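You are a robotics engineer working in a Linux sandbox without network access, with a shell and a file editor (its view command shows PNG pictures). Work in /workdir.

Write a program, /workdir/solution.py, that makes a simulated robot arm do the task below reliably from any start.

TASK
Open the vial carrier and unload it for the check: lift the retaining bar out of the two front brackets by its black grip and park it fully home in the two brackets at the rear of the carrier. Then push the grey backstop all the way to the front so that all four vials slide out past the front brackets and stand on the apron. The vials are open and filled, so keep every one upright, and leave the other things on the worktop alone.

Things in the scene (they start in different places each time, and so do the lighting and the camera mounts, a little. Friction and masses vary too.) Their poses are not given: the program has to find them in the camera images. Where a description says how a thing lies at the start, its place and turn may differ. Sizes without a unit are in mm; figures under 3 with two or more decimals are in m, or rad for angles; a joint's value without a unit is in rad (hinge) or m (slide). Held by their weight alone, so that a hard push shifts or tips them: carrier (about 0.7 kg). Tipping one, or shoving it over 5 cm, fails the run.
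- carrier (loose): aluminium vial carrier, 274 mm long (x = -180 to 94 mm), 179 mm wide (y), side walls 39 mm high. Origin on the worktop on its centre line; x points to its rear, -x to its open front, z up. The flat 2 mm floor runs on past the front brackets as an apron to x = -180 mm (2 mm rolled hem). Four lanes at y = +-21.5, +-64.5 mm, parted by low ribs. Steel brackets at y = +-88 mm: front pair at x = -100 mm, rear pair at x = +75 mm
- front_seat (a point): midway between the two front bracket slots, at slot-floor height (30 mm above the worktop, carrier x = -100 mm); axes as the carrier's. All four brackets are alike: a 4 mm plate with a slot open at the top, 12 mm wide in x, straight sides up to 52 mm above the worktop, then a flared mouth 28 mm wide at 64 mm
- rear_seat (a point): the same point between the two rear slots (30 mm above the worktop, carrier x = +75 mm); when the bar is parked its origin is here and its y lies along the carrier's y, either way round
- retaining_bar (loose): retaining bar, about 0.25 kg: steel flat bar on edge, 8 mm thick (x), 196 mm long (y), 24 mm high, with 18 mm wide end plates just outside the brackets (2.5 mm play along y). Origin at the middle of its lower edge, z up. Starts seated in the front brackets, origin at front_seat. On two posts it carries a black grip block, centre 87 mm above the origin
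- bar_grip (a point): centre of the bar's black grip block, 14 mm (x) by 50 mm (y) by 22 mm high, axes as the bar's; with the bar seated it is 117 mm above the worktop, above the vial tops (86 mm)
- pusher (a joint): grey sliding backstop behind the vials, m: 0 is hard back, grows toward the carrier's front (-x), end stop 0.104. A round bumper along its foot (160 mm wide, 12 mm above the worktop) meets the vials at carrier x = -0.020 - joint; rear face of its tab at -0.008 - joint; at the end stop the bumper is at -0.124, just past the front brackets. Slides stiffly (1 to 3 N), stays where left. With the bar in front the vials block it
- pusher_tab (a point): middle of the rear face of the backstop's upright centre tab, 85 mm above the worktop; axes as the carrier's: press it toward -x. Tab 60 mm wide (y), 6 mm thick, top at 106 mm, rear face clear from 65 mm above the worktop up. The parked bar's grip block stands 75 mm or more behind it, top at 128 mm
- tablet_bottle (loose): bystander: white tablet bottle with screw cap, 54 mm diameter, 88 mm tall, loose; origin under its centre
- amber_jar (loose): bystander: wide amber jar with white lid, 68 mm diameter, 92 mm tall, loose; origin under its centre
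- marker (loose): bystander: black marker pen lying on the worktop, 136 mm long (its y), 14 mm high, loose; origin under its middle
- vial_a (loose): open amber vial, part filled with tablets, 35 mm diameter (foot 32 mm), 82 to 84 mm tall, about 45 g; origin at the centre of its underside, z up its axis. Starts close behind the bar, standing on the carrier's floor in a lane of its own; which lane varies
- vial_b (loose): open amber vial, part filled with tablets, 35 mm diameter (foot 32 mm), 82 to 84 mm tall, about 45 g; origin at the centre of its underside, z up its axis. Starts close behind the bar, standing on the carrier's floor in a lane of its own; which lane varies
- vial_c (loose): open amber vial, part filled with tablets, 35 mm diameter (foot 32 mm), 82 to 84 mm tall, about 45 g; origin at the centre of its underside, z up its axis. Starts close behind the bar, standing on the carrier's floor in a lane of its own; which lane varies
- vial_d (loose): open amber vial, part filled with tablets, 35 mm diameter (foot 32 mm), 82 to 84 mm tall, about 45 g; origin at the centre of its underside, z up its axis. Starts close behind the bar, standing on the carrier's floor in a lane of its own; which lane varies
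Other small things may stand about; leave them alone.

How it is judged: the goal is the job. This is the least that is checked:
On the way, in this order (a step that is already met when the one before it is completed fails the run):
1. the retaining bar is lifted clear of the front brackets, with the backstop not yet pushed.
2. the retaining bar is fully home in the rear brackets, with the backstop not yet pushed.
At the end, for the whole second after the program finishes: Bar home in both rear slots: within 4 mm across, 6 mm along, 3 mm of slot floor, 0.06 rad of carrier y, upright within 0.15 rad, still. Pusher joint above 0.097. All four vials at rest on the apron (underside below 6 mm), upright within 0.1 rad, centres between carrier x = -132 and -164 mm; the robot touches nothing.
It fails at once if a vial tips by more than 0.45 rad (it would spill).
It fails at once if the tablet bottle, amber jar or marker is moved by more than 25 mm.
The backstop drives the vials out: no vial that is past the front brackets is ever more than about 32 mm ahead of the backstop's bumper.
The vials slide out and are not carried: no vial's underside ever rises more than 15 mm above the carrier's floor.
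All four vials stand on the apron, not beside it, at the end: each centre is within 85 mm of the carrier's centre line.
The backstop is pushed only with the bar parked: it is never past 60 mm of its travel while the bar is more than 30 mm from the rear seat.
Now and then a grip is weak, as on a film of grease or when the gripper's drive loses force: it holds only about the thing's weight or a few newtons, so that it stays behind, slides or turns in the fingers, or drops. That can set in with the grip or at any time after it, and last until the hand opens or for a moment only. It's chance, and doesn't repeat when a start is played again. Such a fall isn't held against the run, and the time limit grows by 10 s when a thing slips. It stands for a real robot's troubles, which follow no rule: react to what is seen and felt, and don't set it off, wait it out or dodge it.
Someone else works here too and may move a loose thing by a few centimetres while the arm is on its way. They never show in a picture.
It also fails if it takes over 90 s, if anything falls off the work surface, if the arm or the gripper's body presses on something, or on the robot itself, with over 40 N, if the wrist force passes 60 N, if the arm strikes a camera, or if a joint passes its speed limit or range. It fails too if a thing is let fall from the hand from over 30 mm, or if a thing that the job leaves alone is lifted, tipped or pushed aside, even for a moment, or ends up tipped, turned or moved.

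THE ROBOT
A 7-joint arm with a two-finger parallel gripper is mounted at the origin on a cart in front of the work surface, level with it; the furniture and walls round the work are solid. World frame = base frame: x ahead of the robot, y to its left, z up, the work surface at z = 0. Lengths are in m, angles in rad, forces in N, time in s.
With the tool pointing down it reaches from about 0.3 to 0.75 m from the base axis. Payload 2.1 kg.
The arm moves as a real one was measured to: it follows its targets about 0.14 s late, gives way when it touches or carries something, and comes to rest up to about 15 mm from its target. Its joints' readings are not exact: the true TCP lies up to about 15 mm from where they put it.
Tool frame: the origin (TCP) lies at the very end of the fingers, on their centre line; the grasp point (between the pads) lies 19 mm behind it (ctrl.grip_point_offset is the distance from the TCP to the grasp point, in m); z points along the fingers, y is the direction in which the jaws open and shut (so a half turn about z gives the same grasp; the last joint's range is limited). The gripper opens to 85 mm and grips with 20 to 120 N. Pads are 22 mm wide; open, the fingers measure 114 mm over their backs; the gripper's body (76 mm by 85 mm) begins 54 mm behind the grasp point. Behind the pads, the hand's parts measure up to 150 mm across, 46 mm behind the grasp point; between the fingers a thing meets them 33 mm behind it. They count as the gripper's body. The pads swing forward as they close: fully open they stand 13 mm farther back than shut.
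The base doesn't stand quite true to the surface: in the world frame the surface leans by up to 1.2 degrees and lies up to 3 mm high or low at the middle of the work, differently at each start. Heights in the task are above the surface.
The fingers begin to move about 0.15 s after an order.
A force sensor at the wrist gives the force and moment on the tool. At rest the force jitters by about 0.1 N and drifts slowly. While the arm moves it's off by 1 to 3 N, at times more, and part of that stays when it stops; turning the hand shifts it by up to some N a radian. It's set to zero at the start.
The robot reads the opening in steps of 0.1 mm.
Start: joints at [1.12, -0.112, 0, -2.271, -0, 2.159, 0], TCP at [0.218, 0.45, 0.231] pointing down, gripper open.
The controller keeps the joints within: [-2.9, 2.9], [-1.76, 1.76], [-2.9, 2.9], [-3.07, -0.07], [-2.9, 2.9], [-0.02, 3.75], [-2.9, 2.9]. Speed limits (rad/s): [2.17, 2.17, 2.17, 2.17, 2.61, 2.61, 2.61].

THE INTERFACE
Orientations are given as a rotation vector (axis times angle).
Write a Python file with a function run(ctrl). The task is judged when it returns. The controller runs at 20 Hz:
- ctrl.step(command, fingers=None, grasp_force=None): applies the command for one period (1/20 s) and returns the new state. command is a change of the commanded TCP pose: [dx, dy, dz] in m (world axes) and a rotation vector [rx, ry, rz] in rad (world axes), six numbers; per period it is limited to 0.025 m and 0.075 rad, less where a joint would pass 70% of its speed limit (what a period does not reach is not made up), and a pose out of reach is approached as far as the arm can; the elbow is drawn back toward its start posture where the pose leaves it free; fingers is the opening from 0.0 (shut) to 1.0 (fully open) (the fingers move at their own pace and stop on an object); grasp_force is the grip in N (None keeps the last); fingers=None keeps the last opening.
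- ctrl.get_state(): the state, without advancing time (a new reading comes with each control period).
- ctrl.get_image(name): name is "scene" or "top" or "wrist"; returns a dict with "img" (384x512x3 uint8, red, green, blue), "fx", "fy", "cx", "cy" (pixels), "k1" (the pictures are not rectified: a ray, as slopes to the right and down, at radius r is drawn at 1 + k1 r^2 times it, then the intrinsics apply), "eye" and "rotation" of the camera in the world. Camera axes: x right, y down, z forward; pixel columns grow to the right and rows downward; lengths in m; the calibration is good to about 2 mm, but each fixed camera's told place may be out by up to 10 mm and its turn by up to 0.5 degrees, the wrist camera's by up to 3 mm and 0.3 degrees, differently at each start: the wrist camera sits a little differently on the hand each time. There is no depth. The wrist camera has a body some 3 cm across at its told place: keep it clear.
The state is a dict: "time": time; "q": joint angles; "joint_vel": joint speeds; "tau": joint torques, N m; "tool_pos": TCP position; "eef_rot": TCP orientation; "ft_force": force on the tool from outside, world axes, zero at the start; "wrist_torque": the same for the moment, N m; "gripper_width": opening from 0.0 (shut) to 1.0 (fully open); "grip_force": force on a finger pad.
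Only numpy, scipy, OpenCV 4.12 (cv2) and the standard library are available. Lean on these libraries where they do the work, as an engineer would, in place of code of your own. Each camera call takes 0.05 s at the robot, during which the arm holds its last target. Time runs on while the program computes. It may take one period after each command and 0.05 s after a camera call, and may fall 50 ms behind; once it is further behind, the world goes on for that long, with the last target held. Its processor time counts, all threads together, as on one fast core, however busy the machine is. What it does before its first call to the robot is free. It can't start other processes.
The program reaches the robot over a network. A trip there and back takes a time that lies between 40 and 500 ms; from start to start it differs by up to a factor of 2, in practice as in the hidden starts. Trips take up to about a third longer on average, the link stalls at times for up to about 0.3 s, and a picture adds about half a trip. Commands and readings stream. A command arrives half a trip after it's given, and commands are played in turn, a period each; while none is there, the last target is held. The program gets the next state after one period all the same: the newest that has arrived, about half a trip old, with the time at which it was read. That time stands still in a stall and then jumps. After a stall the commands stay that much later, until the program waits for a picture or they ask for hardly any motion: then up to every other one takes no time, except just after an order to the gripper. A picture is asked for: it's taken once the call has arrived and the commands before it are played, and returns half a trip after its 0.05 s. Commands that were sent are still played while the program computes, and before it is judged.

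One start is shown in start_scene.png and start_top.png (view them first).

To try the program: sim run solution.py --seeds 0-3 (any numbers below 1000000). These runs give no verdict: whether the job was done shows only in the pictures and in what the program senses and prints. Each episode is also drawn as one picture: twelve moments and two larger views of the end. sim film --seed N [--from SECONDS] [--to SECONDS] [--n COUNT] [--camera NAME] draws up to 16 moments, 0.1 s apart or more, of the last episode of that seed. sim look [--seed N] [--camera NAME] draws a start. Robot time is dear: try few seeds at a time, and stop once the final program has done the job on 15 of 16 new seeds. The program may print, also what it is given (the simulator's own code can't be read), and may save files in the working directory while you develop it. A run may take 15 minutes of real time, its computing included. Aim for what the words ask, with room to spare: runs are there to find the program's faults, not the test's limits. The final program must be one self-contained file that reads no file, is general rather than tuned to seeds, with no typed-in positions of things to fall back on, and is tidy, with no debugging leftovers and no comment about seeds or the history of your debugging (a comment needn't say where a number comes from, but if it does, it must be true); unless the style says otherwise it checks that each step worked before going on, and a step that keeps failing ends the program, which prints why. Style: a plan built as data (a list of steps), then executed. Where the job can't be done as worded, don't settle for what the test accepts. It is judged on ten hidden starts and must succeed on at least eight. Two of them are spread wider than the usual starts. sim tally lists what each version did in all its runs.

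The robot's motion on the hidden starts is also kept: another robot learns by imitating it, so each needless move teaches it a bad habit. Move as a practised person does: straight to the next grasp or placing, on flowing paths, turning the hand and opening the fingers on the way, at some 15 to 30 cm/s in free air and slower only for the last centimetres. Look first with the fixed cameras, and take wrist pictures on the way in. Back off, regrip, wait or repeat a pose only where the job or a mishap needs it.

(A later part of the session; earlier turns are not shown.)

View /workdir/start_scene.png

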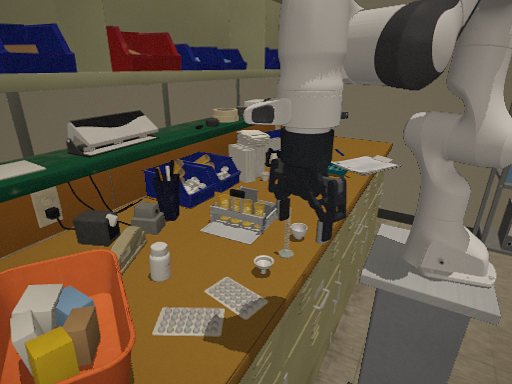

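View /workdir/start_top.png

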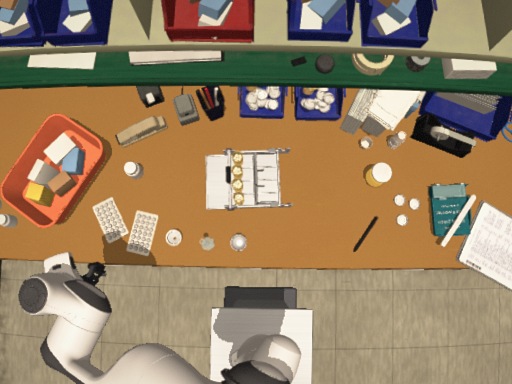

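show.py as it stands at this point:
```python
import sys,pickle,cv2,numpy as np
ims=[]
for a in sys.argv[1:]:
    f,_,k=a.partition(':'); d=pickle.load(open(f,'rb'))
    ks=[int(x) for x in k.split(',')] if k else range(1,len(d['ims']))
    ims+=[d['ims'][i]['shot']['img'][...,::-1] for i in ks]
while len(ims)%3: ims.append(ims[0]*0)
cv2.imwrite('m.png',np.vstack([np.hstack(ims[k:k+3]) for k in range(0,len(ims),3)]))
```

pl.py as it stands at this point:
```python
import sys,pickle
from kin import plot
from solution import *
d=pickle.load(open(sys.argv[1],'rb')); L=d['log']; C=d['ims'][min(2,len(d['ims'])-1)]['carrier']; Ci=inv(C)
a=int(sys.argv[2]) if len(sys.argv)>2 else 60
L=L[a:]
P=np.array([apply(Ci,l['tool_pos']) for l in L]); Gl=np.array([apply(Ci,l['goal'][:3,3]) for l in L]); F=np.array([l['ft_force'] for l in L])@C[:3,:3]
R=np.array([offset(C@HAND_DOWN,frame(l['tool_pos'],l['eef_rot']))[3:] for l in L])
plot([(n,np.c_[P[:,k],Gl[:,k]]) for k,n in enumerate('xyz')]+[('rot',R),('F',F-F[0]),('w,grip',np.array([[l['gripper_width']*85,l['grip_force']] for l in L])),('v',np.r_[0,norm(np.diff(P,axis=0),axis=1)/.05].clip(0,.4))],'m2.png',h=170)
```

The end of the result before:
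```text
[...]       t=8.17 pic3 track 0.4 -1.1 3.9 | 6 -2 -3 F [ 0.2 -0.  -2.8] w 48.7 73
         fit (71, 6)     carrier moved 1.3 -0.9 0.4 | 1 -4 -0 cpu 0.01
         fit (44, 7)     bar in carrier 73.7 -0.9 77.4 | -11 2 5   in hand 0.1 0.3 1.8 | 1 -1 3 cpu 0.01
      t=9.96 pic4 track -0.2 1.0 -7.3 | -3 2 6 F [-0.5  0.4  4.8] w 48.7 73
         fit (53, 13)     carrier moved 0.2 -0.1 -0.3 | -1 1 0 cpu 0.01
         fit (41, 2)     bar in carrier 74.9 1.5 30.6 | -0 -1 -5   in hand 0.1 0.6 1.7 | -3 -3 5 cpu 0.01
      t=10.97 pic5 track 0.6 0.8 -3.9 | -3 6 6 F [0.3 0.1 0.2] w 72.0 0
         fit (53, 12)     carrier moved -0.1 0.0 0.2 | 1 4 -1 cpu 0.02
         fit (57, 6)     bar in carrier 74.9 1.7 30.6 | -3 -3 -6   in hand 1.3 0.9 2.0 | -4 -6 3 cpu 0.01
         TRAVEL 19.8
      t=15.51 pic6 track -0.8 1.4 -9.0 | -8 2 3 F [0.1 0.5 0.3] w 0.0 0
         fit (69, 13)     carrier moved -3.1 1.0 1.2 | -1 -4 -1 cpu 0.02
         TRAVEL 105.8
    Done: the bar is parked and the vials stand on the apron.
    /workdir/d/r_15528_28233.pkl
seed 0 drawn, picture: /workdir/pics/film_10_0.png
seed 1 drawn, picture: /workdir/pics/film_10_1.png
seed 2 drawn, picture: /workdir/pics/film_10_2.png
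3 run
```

View /workdir/pics/film_10_0.png

```bash
cd /workdir; python3 show.py d/r_15526_30318.pkl:2,5,6 d/r_15526_32044.pkl:2,5,6 d/r_15528_28233.pkl:2,5,6; python3 pl.py d/r_15526_30318.pkl 70
```

View /workdir/m.png

View /workdir/m2.png

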